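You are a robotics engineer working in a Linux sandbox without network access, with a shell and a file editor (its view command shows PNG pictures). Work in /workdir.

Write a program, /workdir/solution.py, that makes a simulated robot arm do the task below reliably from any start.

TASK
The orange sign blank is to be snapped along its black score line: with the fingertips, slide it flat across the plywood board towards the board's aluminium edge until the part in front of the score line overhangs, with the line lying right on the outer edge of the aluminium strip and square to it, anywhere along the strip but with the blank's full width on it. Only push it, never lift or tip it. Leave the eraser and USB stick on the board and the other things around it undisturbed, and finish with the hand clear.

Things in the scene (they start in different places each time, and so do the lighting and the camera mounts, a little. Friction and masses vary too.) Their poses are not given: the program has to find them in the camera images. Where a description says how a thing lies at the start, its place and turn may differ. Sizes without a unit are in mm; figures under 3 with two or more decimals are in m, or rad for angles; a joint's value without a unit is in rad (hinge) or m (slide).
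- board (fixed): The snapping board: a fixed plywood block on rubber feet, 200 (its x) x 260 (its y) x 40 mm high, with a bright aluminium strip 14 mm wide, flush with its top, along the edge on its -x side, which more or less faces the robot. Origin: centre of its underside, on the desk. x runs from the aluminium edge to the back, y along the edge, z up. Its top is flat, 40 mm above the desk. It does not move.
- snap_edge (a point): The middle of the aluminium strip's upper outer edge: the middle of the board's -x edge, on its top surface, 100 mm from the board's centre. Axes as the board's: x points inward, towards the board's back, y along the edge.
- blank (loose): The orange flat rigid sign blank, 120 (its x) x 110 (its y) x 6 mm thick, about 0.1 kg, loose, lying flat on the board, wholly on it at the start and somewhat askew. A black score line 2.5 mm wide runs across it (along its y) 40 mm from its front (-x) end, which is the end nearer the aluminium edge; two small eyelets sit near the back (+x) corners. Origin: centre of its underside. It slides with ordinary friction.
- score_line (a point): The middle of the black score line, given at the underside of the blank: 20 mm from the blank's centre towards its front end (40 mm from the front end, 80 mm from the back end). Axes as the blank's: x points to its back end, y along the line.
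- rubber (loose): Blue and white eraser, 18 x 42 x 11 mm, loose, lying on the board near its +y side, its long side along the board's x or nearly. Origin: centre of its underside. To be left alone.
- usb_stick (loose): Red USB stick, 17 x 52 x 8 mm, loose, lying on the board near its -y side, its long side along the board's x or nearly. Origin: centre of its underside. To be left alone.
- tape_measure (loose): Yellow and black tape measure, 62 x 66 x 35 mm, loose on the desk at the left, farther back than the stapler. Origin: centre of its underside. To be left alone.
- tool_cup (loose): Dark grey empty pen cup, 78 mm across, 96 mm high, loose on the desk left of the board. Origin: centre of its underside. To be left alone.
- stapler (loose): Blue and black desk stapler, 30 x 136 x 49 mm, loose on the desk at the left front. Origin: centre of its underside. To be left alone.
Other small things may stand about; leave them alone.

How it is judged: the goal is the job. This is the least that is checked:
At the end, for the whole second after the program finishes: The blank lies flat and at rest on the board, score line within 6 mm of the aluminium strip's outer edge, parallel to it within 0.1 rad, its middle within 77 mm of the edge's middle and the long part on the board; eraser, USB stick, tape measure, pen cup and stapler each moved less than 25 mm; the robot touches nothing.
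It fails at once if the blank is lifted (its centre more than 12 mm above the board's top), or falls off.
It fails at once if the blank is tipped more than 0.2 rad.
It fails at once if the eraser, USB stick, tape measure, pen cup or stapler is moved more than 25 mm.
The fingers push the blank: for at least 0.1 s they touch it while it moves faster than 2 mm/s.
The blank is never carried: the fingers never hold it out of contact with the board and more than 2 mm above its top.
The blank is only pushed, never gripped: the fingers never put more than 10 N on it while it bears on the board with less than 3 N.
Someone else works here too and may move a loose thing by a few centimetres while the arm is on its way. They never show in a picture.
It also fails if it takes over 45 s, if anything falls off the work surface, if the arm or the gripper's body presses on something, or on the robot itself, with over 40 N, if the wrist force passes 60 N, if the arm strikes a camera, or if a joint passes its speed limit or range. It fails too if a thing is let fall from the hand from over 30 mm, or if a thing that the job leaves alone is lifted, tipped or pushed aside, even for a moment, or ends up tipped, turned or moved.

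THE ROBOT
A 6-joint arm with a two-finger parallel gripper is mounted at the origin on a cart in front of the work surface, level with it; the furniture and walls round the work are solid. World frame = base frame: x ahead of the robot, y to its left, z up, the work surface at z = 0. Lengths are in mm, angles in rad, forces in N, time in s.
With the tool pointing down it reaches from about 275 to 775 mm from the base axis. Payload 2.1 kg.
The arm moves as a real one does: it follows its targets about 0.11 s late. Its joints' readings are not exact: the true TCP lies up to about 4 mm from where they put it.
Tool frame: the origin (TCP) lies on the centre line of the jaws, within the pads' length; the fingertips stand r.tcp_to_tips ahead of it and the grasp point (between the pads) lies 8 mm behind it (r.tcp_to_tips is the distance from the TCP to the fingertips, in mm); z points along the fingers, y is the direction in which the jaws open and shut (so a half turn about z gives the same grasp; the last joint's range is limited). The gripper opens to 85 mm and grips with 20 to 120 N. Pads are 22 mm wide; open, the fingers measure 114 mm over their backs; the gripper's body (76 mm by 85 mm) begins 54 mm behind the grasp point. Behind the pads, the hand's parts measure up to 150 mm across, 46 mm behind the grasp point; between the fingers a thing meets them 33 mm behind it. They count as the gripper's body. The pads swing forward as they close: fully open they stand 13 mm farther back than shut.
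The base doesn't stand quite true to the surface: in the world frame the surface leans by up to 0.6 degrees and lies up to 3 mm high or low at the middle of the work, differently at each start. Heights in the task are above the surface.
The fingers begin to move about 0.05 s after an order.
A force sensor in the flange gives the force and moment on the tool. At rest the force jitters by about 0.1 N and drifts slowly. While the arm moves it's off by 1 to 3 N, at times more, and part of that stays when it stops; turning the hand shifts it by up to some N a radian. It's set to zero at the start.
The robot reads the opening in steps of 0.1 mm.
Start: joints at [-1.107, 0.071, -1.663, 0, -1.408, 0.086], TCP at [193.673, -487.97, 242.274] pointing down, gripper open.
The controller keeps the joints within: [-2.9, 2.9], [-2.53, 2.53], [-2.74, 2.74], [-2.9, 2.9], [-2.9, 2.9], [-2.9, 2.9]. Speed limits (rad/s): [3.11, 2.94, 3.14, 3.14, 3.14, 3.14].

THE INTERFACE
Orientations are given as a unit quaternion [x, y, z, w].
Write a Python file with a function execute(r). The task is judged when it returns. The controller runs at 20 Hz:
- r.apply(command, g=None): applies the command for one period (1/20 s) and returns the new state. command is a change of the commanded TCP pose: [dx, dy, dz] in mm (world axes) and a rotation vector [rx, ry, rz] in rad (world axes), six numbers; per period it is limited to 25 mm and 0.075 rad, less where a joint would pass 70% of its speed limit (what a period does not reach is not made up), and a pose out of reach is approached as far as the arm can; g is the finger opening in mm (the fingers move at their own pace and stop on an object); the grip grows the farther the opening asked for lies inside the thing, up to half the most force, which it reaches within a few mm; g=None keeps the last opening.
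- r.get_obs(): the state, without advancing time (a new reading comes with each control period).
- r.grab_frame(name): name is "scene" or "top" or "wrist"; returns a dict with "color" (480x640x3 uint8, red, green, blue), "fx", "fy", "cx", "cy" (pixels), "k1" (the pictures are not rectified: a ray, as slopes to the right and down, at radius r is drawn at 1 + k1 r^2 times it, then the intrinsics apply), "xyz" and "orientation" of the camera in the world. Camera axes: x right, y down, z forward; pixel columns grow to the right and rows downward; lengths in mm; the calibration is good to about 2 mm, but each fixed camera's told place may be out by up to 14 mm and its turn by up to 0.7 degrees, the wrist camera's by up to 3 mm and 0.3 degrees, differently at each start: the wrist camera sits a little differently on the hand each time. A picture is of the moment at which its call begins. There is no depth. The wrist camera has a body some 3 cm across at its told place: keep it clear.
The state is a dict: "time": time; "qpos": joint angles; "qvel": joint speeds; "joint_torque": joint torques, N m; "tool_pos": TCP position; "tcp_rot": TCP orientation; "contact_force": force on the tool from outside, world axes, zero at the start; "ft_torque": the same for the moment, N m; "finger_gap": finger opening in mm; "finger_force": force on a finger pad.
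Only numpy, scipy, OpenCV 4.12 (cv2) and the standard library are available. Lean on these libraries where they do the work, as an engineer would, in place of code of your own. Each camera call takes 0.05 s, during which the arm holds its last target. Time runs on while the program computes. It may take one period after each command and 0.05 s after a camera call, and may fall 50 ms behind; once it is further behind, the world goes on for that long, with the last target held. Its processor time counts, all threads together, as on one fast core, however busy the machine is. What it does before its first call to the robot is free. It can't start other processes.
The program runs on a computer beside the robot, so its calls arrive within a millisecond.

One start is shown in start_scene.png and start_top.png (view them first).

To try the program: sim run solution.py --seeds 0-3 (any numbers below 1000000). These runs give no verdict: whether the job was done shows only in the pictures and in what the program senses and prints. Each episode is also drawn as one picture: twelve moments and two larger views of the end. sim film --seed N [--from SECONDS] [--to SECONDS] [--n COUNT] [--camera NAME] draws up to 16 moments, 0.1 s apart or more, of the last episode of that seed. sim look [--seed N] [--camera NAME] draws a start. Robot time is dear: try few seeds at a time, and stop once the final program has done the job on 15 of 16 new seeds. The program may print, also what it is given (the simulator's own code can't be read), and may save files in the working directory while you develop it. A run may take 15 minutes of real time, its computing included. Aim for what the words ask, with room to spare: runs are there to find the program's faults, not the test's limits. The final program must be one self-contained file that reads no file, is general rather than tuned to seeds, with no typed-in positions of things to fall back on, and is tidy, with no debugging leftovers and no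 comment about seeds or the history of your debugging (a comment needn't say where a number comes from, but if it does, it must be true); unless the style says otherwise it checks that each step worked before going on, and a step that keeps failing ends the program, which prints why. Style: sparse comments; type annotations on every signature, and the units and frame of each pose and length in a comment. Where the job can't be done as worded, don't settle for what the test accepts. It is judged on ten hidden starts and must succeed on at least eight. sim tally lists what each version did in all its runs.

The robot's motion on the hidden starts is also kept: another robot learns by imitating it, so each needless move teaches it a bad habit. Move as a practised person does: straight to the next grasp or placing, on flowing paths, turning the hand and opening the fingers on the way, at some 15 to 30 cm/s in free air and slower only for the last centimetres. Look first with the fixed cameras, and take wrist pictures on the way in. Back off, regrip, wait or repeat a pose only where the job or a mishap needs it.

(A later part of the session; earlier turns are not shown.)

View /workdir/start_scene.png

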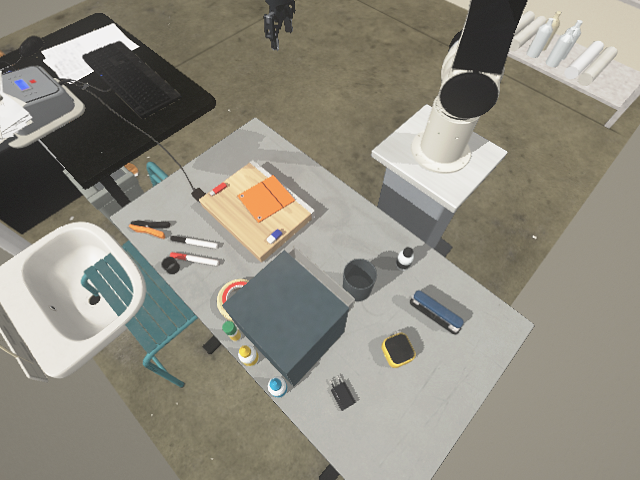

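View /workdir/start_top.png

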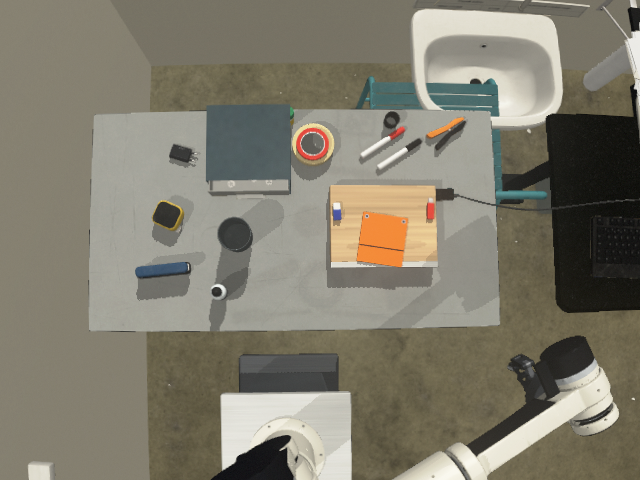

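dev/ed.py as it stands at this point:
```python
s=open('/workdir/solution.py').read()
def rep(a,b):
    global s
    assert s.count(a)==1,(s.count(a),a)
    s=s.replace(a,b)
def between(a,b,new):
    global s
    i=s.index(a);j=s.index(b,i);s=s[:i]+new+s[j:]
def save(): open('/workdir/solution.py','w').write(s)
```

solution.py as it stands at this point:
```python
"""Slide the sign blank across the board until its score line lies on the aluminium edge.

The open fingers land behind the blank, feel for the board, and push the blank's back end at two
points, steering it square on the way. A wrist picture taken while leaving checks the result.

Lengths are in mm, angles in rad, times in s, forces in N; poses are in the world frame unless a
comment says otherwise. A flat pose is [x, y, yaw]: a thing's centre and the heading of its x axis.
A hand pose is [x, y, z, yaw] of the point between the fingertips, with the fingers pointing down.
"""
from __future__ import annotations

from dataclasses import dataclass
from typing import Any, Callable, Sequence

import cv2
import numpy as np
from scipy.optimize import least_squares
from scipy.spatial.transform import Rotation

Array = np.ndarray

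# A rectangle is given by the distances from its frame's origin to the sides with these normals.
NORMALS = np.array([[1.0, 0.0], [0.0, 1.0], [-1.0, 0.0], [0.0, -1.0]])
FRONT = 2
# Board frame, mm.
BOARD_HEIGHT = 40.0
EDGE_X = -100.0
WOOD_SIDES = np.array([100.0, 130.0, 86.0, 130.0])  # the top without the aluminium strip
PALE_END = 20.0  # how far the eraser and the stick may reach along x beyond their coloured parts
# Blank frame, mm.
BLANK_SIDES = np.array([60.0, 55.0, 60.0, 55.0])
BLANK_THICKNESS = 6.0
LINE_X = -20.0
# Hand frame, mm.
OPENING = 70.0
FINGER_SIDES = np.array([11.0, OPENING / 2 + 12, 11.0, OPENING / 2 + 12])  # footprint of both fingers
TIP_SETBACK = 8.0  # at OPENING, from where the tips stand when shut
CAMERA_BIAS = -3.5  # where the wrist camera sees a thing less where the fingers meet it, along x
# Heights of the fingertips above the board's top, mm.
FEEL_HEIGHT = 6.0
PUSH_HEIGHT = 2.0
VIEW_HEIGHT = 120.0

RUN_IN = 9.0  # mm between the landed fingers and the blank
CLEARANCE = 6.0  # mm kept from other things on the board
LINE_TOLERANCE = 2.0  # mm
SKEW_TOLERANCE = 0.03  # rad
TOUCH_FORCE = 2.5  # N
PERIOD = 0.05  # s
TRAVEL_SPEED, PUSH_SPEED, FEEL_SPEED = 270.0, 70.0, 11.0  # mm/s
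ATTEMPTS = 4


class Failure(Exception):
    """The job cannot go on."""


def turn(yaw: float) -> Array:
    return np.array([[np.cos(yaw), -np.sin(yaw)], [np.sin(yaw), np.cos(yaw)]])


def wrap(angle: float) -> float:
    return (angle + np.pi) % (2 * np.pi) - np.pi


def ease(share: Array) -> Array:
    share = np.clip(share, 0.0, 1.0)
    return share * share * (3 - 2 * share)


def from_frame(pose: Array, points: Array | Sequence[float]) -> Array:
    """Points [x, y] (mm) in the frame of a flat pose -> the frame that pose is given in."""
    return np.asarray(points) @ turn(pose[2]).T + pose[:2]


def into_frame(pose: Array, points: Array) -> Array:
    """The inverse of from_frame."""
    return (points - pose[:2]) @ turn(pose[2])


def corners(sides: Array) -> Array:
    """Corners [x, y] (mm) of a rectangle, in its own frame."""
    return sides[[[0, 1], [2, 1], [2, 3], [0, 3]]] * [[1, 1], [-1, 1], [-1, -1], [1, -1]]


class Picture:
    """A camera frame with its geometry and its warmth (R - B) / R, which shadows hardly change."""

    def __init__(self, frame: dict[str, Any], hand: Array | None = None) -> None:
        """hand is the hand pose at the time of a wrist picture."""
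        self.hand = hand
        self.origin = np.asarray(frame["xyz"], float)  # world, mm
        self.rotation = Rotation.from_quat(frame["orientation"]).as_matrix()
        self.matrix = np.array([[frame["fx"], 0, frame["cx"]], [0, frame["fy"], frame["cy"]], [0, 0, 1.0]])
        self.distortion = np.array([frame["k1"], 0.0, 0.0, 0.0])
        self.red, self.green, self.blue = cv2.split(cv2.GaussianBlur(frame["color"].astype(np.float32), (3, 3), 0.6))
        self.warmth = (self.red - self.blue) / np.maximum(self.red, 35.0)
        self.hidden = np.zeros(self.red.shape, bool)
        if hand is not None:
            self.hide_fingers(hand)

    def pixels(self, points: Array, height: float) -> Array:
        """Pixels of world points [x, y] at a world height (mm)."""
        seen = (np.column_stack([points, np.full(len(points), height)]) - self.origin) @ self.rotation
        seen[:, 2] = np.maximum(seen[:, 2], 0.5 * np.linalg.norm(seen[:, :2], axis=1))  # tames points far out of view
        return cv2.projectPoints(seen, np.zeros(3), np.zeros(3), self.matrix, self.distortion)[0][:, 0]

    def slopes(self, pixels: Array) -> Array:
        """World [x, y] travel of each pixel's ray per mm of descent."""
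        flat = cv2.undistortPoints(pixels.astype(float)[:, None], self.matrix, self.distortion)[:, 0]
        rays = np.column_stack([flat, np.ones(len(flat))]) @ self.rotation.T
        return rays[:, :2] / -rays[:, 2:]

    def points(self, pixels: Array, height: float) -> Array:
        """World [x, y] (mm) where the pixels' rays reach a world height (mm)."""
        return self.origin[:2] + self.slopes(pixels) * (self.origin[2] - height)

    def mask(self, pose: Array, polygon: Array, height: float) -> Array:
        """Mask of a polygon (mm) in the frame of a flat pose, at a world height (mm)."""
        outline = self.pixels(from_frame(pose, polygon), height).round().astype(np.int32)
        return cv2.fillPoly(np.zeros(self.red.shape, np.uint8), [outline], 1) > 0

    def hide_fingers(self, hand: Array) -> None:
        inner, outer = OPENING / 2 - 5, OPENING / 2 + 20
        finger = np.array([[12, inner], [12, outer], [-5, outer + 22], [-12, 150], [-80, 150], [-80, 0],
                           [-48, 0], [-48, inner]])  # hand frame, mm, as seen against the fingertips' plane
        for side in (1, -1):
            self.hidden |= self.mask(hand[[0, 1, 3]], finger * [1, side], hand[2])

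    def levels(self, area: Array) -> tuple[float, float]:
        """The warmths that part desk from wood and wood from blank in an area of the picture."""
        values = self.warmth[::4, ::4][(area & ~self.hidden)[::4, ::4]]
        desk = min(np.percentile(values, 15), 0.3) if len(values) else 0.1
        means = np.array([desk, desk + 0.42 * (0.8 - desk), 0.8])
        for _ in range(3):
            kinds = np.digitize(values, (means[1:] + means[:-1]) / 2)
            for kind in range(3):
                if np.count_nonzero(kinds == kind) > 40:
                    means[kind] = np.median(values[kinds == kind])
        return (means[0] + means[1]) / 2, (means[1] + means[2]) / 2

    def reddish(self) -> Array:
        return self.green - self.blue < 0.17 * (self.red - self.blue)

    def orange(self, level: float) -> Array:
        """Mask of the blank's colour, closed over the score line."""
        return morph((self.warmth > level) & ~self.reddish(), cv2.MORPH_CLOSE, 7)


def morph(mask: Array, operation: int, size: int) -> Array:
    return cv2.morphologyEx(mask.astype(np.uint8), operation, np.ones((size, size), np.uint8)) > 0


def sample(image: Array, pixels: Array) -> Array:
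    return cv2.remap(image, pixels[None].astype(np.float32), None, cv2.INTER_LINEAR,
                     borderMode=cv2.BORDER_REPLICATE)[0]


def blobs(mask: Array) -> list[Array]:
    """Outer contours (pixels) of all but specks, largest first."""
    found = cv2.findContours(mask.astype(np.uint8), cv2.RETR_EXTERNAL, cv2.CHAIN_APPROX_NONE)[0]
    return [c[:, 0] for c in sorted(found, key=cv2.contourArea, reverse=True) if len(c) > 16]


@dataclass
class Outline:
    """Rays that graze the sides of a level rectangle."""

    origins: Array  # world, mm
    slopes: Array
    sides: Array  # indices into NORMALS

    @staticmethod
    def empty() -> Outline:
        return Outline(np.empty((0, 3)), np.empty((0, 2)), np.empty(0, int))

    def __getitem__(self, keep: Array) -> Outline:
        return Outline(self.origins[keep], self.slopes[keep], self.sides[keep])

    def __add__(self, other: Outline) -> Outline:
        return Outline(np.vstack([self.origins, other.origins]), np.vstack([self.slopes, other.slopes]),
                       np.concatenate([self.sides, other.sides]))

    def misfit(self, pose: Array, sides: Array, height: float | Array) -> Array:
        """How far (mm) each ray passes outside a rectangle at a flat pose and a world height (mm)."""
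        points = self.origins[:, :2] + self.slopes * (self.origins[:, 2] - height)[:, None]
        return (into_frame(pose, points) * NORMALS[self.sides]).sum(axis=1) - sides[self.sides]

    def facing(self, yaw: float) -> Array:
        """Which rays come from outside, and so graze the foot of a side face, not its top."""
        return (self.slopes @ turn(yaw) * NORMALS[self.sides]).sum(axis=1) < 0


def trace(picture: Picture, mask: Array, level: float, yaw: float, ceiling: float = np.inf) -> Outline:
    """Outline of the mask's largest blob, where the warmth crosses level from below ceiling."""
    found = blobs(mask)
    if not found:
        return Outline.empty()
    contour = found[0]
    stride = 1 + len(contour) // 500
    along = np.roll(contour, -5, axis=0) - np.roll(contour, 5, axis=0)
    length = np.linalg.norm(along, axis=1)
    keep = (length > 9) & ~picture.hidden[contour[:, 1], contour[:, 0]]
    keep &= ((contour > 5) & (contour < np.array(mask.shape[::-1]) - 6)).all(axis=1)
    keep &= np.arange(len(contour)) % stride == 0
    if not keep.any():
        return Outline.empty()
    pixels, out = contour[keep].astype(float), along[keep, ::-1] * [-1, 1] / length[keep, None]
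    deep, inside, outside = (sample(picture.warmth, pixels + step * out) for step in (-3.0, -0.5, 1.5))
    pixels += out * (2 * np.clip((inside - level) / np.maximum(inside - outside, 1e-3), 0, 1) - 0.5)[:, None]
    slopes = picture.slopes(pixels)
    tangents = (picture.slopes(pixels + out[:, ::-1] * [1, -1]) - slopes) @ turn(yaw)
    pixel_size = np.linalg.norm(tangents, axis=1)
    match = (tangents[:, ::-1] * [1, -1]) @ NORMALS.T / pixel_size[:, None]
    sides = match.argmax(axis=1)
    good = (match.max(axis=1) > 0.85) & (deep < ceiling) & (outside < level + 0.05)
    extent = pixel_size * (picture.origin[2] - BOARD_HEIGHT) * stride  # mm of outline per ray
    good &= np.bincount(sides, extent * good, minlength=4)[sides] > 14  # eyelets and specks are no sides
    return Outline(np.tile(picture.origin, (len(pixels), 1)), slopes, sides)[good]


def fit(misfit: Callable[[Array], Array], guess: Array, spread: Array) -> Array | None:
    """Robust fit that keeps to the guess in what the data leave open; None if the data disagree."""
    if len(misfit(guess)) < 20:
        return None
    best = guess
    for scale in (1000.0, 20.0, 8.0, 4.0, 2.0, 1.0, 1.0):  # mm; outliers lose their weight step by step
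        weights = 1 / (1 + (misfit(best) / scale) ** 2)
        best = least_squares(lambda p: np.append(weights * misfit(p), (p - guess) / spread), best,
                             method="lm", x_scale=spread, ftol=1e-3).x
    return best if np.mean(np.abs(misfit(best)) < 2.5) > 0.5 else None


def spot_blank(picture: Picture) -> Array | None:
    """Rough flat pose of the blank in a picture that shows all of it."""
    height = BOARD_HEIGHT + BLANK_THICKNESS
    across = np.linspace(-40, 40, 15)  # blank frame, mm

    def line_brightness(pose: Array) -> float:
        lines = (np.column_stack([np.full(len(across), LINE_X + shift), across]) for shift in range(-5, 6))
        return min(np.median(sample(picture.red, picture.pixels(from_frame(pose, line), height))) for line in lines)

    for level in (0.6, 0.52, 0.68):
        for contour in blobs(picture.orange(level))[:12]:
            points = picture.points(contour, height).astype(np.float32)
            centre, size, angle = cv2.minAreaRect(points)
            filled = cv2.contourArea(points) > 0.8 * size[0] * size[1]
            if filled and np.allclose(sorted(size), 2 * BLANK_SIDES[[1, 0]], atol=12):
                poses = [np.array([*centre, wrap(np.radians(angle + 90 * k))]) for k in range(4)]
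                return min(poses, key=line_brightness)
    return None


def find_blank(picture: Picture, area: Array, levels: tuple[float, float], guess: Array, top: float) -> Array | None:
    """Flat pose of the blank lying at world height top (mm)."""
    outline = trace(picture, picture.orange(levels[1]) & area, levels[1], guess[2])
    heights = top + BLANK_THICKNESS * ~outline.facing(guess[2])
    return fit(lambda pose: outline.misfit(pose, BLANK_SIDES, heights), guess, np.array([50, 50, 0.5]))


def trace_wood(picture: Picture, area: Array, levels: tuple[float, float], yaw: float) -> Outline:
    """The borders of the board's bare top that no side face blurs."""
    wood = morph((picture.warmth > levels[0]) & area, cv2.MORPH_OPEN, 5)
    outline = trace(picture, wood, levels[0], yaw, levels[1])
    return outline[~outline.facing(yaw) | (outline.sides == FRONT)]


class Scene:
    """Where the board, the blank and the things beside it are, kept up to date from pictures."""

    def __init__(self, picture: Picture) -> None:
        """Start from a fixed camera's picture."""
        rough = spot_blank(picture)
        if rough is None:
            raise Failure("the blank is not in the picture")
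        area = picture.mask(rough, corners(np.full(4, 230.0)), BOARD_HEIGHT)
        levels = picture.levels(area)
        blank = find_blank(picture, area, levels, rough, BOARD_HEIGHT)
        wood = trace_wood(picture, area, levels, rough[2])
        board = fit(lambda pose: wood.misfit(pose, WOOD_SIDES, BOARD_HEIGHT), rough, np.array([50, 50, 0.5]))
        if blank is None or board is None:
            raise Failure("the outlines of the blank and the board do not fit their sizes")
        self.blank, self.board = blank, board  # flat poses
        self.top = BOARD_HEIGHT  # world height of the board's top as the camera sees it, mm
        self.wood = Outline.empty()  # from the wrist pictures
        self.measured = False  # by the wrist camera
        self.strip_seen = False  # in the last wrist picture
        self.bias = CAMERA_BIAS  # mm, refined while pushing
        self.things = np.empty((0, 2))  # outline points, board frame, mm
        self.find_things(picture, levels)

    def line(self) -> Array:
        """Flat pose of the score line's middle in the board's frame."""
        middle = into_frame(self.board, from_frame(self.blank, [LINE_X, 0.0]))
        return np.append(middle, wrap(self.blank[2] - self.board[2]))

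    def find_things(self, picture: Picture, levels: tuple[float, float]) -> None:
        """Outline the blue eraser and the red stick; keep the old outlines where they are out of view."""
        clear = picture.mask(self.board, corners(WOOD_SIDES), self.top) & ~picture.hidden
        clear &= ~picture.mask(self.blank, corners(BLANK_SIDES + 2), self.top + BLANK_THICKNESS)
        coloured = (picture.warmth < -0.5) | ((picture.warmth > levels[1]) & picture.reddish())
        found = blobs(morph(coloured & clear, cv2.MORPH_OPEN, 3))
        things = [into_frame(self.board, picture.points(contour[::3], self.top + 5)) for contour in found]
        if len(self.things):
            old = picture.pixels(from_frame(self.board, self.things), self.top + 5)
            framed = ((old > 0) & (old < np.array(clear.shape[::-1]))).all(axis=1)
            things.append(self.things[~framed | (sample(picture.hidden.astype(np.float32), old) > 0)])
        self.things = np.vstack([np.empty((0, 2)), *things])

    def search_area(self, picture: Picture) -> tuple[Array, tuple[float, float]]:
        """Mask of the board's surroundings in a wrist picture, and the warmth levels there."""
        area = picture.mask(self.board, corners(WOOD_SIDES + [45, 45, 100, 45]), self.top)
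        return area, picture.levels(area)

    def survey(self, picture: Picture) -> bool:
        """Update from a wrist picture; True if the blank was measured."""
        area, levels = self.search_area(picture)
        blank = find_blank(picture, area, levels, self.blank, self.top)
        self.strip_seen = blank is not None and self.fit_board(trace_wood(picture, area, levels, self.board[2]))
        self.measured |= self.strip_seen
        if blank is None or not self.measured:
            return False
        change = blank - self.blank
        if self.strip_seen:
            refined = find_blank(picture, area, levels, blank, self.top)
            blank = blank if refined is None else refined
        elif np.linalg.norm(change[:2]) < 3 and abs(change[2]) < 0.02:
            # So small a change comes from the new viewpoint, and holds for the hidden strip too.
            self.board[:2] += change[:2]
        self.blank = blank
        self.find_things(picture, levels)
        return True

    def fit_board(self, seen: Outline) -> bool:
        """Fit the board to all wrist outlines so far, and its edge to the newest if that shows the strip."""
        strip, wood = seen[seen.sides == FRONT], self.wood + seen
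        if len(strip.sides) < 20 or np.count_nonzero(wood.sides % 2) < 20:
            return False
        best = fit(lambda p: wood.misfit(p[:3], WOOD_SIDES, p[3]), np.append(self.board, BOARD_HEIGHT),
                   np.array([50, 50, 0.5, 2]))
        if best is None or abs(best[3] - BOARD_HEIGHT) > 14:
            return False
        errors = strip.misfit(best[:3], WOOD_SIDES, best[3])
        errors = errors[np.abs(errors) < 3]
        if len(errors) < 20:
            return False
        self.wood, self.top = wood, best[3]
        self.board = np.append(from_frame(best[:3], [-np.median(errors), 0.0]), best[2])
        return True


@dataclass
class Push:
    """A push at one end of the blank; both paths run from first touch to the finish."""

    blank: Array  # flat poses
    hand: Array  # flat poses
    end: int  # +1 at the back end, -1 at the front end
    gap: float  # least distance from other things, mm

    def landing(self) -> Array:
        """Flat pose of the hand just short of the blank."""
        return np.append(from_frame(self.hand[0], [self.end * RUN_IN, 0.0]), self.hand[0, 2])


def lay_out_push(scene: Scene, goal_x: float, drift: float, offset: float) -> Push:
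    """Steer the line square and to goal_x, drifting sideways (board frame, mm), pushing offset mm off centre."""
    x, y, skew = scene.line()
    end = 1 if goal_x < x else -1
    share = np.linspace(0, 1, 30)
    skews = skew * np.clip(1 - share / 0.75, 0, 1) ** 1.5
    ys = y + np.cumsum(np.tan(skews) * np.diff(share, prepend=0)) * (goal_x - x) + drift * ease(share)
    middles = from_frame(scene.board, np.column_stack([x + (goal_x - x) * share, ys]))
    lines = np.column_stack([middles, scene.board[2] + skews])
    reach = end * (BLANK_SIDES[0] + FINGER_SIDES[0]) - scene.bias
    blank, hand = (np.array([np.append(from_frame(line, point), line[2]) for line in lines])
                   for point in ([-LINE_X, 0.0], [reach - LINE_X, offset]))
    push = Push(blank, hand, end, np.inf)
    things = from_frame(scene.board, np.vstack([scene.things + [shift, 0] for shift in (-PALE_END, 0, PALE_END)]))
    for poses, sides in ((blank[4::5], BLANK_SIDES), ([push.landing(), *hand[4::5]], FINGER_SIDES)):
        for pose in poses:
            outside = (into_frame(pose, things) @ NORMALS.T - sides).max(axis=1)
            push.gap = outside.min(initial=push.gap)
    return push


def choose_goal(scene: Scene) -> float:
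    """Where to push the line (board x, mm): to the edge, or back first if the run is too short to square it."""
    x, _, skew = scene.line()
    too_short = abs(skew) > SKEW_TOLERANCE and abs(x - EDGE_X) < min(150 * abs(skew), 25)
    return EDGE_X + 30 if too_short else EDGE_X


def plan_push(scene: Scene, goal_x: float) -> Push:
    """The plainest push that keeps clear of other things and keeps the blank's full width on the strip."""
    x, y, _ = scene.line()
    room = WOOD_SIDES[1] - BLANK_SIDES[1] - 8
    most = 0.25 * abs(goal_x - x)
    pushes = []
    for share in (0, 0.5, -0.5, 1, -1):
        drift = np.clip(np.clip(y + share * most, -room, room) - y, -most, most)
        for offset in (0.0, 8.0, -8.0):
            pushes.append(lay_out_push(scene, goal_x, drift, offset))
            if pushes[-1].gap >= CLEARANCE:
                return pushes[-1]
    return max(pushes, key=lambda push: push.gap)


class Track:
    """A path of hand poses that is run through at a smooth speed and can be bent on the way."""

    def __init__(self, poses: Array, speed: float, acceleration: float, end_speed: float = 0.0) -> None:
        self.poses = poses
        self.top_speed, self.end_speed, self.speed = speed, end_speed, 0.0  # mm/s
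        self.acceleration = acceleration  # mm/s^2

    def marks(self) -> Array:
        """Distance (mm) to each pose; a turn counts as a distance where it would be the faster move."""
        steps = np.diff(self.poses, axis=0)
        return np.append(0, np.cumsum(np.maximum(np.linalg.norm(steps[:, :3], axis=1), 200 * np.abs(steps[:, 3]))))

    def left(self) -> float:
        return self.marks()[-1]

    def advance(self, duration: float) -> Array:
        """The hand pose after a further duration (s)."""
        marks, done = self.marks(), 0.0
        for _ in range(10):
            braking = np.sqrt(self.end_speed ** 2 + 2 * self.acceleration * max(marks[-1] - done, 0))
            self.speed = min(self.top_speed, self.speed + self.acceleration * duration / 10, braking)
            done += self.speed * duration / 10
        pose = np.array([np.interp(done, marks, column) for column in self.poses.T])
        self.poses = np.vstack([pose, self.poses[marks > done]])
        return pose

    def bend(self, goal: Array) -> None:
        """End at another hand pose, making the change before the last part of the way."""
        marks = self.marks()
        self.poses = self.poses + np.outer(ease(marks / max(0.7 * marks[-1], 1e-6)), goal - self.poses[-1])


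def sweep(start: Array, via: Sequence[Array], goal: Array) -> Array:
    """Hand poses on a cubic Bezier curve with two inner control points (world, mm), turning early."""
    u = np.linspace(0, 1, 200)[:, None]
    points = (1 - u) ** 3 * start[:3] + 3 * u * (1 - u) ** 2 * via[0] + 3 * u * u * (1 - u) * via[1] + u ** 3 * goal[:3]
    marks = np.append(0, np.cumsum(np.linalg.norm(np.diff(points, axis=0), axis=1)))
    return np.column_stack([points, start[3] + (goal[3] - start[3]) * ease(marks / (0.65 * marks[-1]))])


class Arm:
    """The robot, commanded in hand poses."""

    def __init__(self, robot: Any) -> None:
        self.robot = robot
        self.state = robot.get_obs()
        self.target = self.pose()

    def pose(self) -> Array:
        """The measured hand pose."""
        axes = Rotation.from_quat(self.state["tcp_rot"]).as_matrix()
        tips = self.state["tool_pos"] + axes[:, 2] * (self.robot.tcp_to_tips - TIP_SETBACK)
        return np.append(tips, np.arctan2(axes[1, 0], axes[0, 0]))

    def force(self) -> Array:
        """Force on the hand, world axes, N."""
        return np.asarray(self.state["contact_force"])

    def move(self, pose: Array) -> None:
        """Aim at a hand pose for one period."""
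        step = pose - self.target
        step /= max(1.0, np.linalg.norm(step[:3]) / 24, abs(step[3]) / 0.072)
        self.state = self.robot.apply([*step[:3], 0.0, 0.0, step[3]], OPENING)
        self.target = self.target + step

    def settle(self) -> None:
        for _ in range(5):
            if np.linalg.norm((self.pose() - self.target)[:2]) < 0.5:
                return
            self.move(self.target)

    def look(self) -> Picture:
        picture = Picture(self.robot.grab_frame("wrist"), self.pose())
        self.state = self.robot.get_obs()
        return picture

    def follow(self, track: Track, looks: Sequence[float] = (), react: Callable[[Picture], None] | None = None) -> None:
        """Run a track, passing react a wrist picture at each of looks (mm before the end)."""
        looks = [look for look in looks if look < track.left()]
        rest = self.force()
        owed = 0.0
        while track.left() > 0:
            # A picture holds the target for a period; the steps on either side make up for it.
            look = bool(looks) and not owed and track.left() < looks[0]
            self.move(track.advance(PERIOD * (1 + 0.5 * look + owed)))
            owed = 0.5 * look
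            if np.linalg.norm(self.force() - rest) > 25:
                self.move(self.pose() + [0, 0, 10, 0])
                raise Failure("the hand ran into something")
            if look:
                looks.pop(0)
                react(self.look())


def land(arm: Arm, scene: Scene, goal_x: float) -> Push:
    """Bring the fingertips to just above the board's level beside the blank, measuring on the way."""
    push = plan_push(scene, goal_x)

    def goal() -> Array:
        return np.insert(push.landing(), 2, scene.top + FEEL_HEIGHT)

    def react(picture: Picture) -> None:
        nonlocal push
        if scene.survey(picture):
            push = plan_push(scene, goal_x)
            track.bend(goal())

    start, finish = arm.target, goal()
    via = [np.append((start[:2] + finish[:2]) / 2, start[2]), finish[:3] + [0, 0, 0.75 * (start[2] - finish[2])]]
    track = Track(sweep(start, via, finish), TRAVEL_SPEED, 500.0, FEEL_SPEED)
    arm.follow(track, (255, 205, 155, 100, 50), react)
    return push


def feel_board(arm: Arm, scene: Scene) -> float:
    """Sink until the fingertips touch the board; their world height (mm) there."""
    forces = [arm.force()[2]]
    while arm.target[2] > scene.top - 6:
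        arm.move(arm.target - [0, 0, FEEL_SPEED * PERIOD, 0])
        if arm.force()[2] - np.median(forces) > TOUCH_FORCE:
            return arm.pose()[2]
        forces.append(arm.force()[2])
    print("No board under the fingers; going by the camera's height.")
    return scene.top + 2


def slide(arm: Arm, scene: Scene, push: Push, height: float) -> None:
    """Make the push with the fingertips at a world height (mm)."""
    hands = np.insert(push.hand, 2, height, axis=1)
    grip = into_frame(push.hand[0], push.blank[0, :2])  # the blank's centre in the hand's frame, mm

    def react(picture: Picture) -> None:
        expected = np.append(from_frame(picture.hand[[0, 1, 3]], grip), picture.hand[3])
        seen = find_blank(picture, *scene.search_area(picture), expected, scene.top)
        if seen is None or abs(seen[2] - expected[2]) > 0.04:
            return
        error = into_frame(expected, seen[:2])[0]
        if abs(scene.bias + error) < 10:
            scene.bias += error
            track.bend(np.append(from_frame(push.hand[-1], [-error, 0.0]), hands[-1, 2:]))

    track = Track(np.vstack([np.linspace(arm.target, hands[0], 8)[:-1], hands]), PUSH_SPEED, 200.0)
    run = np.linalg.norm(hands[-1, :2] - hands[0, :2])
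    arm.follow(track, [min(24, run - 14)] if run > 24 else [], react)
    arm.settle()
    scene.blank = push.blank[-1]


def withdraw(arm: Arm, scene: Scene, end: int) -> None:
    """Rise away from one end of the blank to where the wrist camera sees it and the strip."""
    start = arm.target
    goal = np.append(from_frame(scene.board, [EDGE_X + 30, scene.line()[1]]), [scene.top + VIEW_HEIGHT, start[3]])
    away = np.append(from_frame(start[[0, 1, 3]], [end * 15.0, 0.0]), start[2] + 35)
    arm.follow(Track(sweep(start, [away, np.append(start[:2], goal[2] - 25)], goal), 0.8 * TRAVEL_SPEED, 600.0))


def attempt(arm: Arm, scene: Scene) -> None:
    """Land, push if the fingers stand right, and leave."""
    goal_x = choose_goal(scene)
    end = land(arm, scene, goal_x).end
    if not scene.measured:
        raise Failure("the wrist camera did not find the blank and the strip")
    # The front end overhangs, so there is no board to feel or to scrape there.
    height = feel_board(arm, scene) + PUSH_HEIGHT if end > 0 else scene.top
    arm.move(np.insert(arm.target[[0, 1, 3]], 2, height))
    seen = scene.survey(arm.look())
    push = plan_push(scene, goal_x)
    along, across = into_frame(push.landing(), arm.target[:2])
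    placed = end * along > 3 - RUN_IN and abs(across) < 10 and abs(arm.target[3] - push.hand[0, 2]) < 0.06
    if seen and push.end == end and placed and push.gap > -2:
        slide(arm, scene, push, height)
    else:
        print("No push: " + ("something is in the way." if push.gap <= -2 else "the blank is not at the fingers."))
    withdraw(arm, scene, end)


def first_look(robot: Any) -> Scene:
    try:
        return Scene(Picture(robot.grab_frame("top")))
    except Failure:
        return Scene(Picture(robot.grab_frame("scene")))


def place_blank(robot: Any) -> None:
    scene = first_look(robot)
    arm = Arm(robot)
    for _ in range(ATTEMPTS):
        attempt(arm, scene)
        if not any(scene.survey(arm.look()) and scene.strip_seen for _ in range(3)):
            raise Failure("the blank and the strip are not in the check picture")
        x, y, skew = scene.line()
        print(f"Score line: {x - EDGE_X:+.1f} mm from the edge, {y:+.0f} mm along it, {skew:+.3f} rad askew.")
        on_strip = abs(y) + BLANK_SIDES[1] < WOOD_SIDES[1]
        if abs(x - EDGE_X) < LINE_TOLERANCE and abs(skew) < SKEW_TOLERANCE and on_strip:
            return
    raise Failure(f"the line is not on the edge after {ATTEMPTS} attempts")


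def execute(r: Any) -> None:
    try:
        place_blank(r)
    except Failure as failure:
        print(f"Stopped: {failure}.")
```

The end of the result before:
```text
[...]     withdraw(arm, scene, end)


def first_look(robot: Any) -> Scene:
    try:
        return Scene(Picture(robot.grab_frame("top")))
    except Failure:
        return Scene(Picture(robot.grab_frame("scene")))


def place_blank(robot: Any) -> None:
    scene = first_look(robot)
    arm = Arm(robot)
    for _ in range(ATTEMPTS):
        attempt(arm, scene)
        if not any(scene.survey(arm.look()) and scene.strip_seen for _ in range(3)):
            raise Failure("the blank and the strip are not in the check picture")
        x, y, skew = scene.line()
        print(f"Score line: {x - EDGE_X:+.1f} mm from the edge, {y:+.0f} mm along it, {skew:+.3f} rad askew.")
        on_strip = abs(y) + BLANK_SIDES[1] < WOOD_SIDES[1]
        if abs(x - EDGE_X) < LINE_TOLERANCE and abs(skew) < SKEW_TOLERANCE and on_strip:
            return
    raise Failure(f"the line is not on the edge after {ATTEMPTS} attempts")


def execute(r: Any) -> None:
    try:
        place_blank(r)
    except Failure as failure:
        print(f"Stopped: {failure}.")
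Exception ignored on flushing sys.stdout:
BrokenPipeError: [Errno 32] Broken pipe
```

```bash
cd /workdir; python3 - <<'E'
import sys;sys.path.insert(0,'dev')
from ed import *
rep("""            track.bend(goal())
""","""            track.bend(goal())
        if push.gap < -4 and track.left() < 60:
            raise Failure("the eraser or the USB stick lies in the way")
""")
rep(" and placed and push.gap > -2:"," and placed:")
rep("""print("No push: " + ("something is in the way." if push.gap <= -2 else "the blank is not at the fingers."))""","""print("No push: the blank is not at the fingers.")""")
rep("CAMERA_BIAS = -3.5  # where the wrist camera sees a thing less where the fingers meet it, along x","CAMERA_BIAS = -3.5  # x of a thing as the wrist camera sees it, minus its x where the fingers meet it")
rep("    return EDGE_X + 30 if too_short","    return EDGE_X + 30 if too_short")
rep("    room = WOOD_SIDES[1] - BLANK_SIDES[1] - 8\n    most = 0.25 * abs(goal_x - x)\n","    room = WOOD_SIDES[1] - BLANK_SIDES[1] - 8  # farthest board y for the line's middle, mm\n    most = 0.25 * abs(goal_x - x)  # sideways drift, mm\n")
rep("    along, across = into_frame(push.landing(), arm.target[:2])\n","    along, across = into_frame(push.landing(), arm.target[:2])  # from the wanted landing, hand frame, mm\n")
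rep("        self.target = self.pose()\n","        self.target = self.pose()  # the commanded hand pose\n")
save()
E
sim run solution.py --seeds 100-107 | tee dev/final1.txt | sed 's/peaks (.*): //' | grep -v printed
cat > dev/ends.py <<'E'
import sys,re,cv2,numpy as np
fs=re.findall(r'picture: (\S+)',open(sys.argv[1]).read());A=[cv2.imread(f) for f in fs]
W=[cv2.resize(a[675:,:600],(480,360),interpolation=cv2.INTER_AREA) for a in A]
S=[np.hstack([cv2.resize(a[y+45:y+215,x+80:x+240],(240,255)) for x,y in((0,0),(900,450))]) for a in A]
T=[np.vstack(x) for x in zip(W,S)]
cv2.imwrite('dev/S.png',np.vstack([np.hstack(T[i:i+4]) for i in range(0,len(T),4)]))
E
python3 dev/ends.py dev/final1.txt
```

View /workdir/dev/S.png

```text
seed 100: ran (7.3 s)
  {'wrist_N': 13.79, 'joint_speed': 0.2}
    Score line: +1.5 mm from the edge, -2 mm along it, -0.007 rad askew.
seed 101: ran (7.0 s)
  {'wrist_N': 15.07, 'joint_speed': 0.2}
    Score line: -0.3 mm from the edge, +20 mm along it, -0.006 rad askew.
seed 102: ran (6.85 s)
  {'wrist_N': 19.63, 'joint_speed': 0.21}
    Score line: -0.6 mm from the edge, -2 mm along it, -0.001 rad askew.
seed 103: ran (7.05 s)
  {'wrist_N': 13.98, 'joint_speed': 0.28}
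    Score line: -0.9 mm from the edge, -18 mm along it, -0.004 rad askew.
seed 104: ran (7.05 s)
  {'wrist_N': 12.93, 'joint_speed': 0.2}
    Score line: -0.1 mm from the edge, +12 mm along it, -0.003 rad askew.
seed 105: ran (7.1 s)
  {'wrist_N': 13.42, 'joint_speed': 0.2}
    Score line: +0.0 mm from the edge, -13 mm along it, +0.001 rad askew.
seed 106: ran (7.3 s)
  {'wrist_N': 11.47, 'joint_speed': 0.19}
    Score line: +0.6 mm from the edge, -11 mm along it, -0.006 rad askew.
seed 107: ran (7.0 s)
  {'wrist_N': 12.39, 'joint_speed': 0.29}
    Score line: -0.7 mm from the edge, -23 mm along it, +0.002 rad askew.
seed 100 drawn, picture: /workdir/pics/film_36_100.png
seed 101 drawn, picture: /workdir/pics/film_36_101.png
seed 102 drawn, picture: /workdir/pics/film_36_102.png
seed 103 drawn, picture: /workdir/pics/film_36_103.png
seed 104 drawn, picture: /workdir/pics/film_36_104.png
seed 105 drawn, picture: /workdir/pics/film_36_105.png
seed 106 drawn, picture: /workdir/pics/film_36_106.png
seed 107 drawn, picture: /workdir/pics/film_36_107.png
8 run
```

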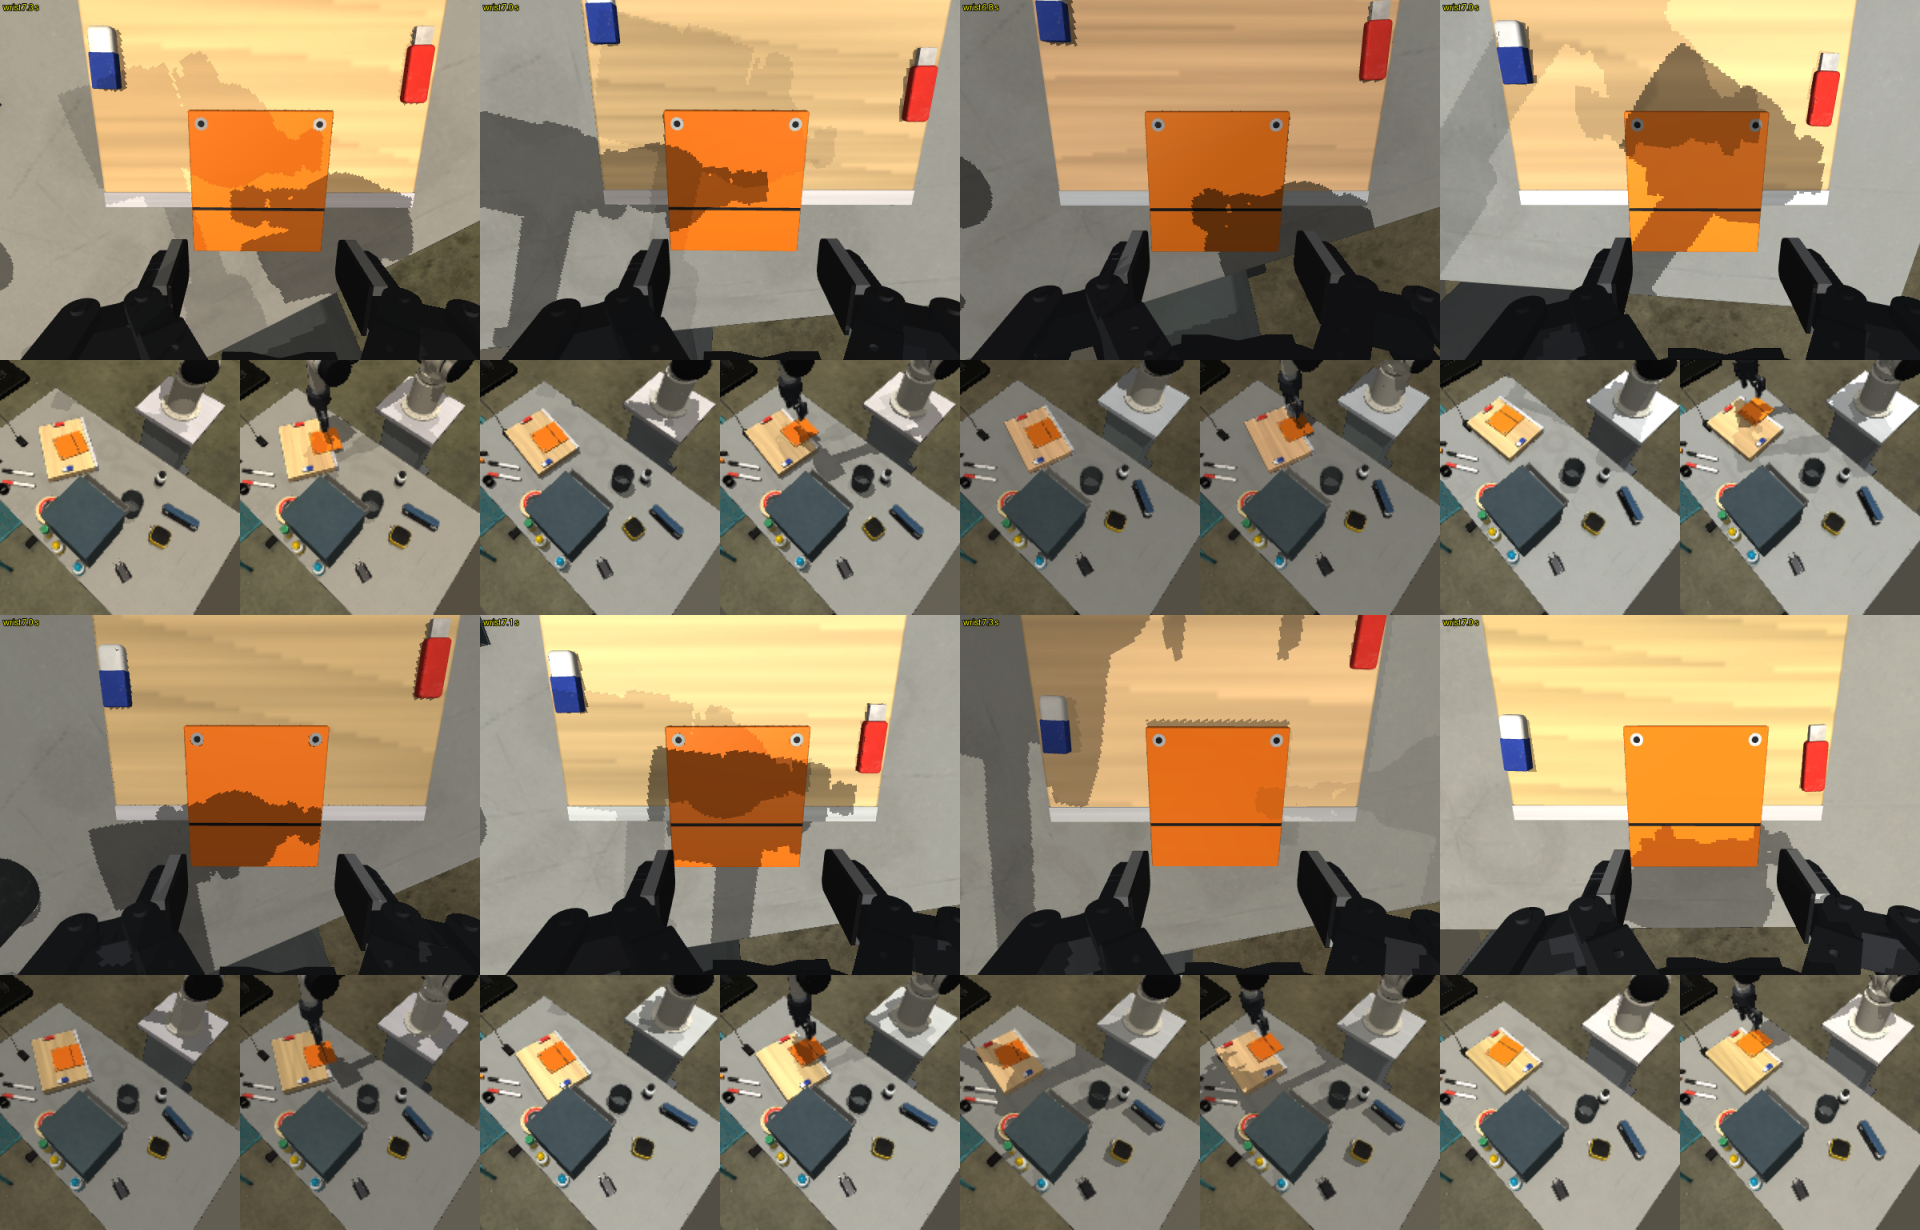

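```bash
cd /workdir; sim run solution.py --seeds 108-115 | tee dev/final2.txt | sed 's/peaks (.*): //' | grep -v -e printed -e drawn; python3 dev/ends.py dev/final2.txt; sim tally | tail -20
```

View /workdir/dev/S.png

```text
seed 108: ran (6.8 s)
  {'wrist_N': 15.72, 'joint_speed': 0.2}
    Score line: -0.2 mm from the edge, -22 mm along it, -0.005 rad askew.
seed 109: ran (6.7 s)
  {'wrist_N': 13.46, 'joint_speed': 0.2}
    Score line: -0.0 mm from the edge, -11 mm along it, -0.016 rad askew.
seed 110: ran (7.05 s)
  {'wrist_N': 11.35, 'joint_speed': 0.21}
    Score line: -0.1 mm from the edge, +12 mm along it, -0.004 rad askew.
seed 111: ran (6.85 s)
  {'wrist_N': 11.35, 'joint_speed': 0.31}
    Score line: -1.1 mm from the edge, -22 mm along it, -0.001 rad askew.
seed 112: ran (6.65 s)
  {'wrist_N': 14.91, 'joint_speed': 0.2}
    Score line: +0.8 mm from the edge, +2 mm along it, -0.005 rad askew.
seed 113: ran (6.7 s)
  {'wrist_N': 13.96, 'joint_speed': 0.23}
    Score line: -1.5 mm from the edge, +24 mm along it, -0.002 rad askew.
seed 114: ran (6.8 s)
  {'wrist_N': 17.55, 'joint_speed': 0.27}
    Score line: -1.0 mm from the edge, +6 mm along it, -0.006 rad askew.
seed 115: ran (6.55 s)
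  {'wrist_N': 15.88, 'joint_speed': 0.27}
    Score line: -0.5 mm from the edge, -14 mm along it, -0.003 rad askew.
8 run
version 1, dev/probe.py: 8 runs, on seeds 0-7; peak wrist force 0 N, highest fall 0 mm, largest shift of a thing to be left alone 0 mm
version 2, dev/probe2.py: 6 runs, on seeds 0-5; peak wrist force 2 N, highest fall 0 mm, largest shift of a thing to be left alone 0 mm
version 3, dev/run.py: 2 runs, on seeds 0-1; peak wrist force 22 N, highest fall 0 mm, largest shift of a thing to be left alone 0 mm
version 4, dev/run.py: 8 runs, on seeds 2-9; peak wrist force 18 N, highest fall 0 mm, largest shift of a thing to be left alone 0 mm
version 5, dev/run.py: 1 runs, on seeds 10; peak wrist force 13 N, highest fall 0 mm, largest shift of a thing to be left alone 0 mm
version 6, dev/run.py: 1 runs, on seeds 11; peak wrist force 19 N, highest fall 0 mm, largest shift of a thing to be left alone 0 mm
version 7, dev/run.py: 1 runs, on seeds 12; peak wrist force 16 N, highest fall 0 mm, largest shift of a thing to be left alone 0 mm
version 8, dev/run.py: 1 runs, on seeds 13; peak wrist force 14 N, highest fall 0 mm, largest shift of a thing to be left alone 0 mm
version 9, solution.py as it stands: 16 runs, on seeds 100-115; peak wrist force 20 N, highest fall 0 mm, largest shift of a thing to be left alone 0 mm
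```

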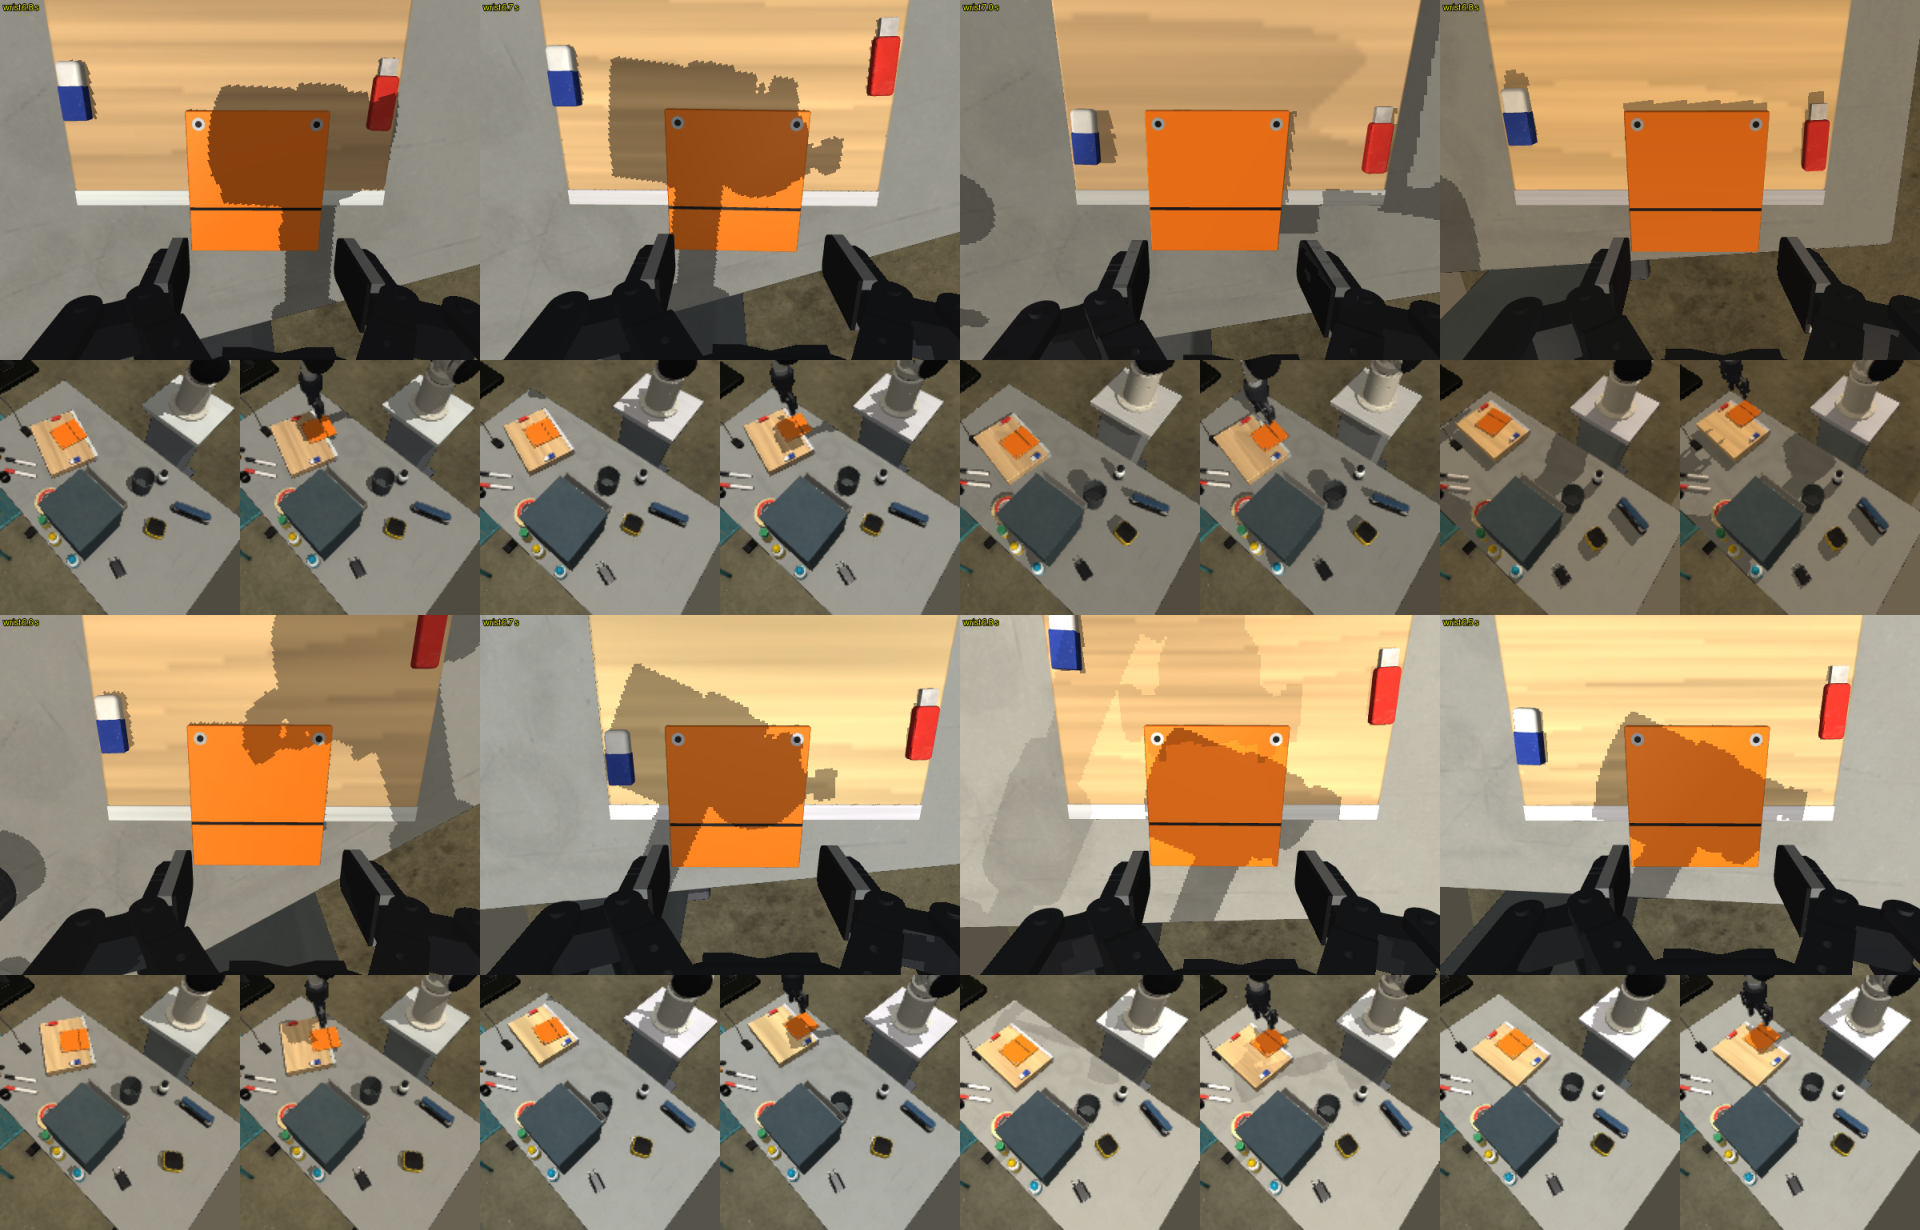

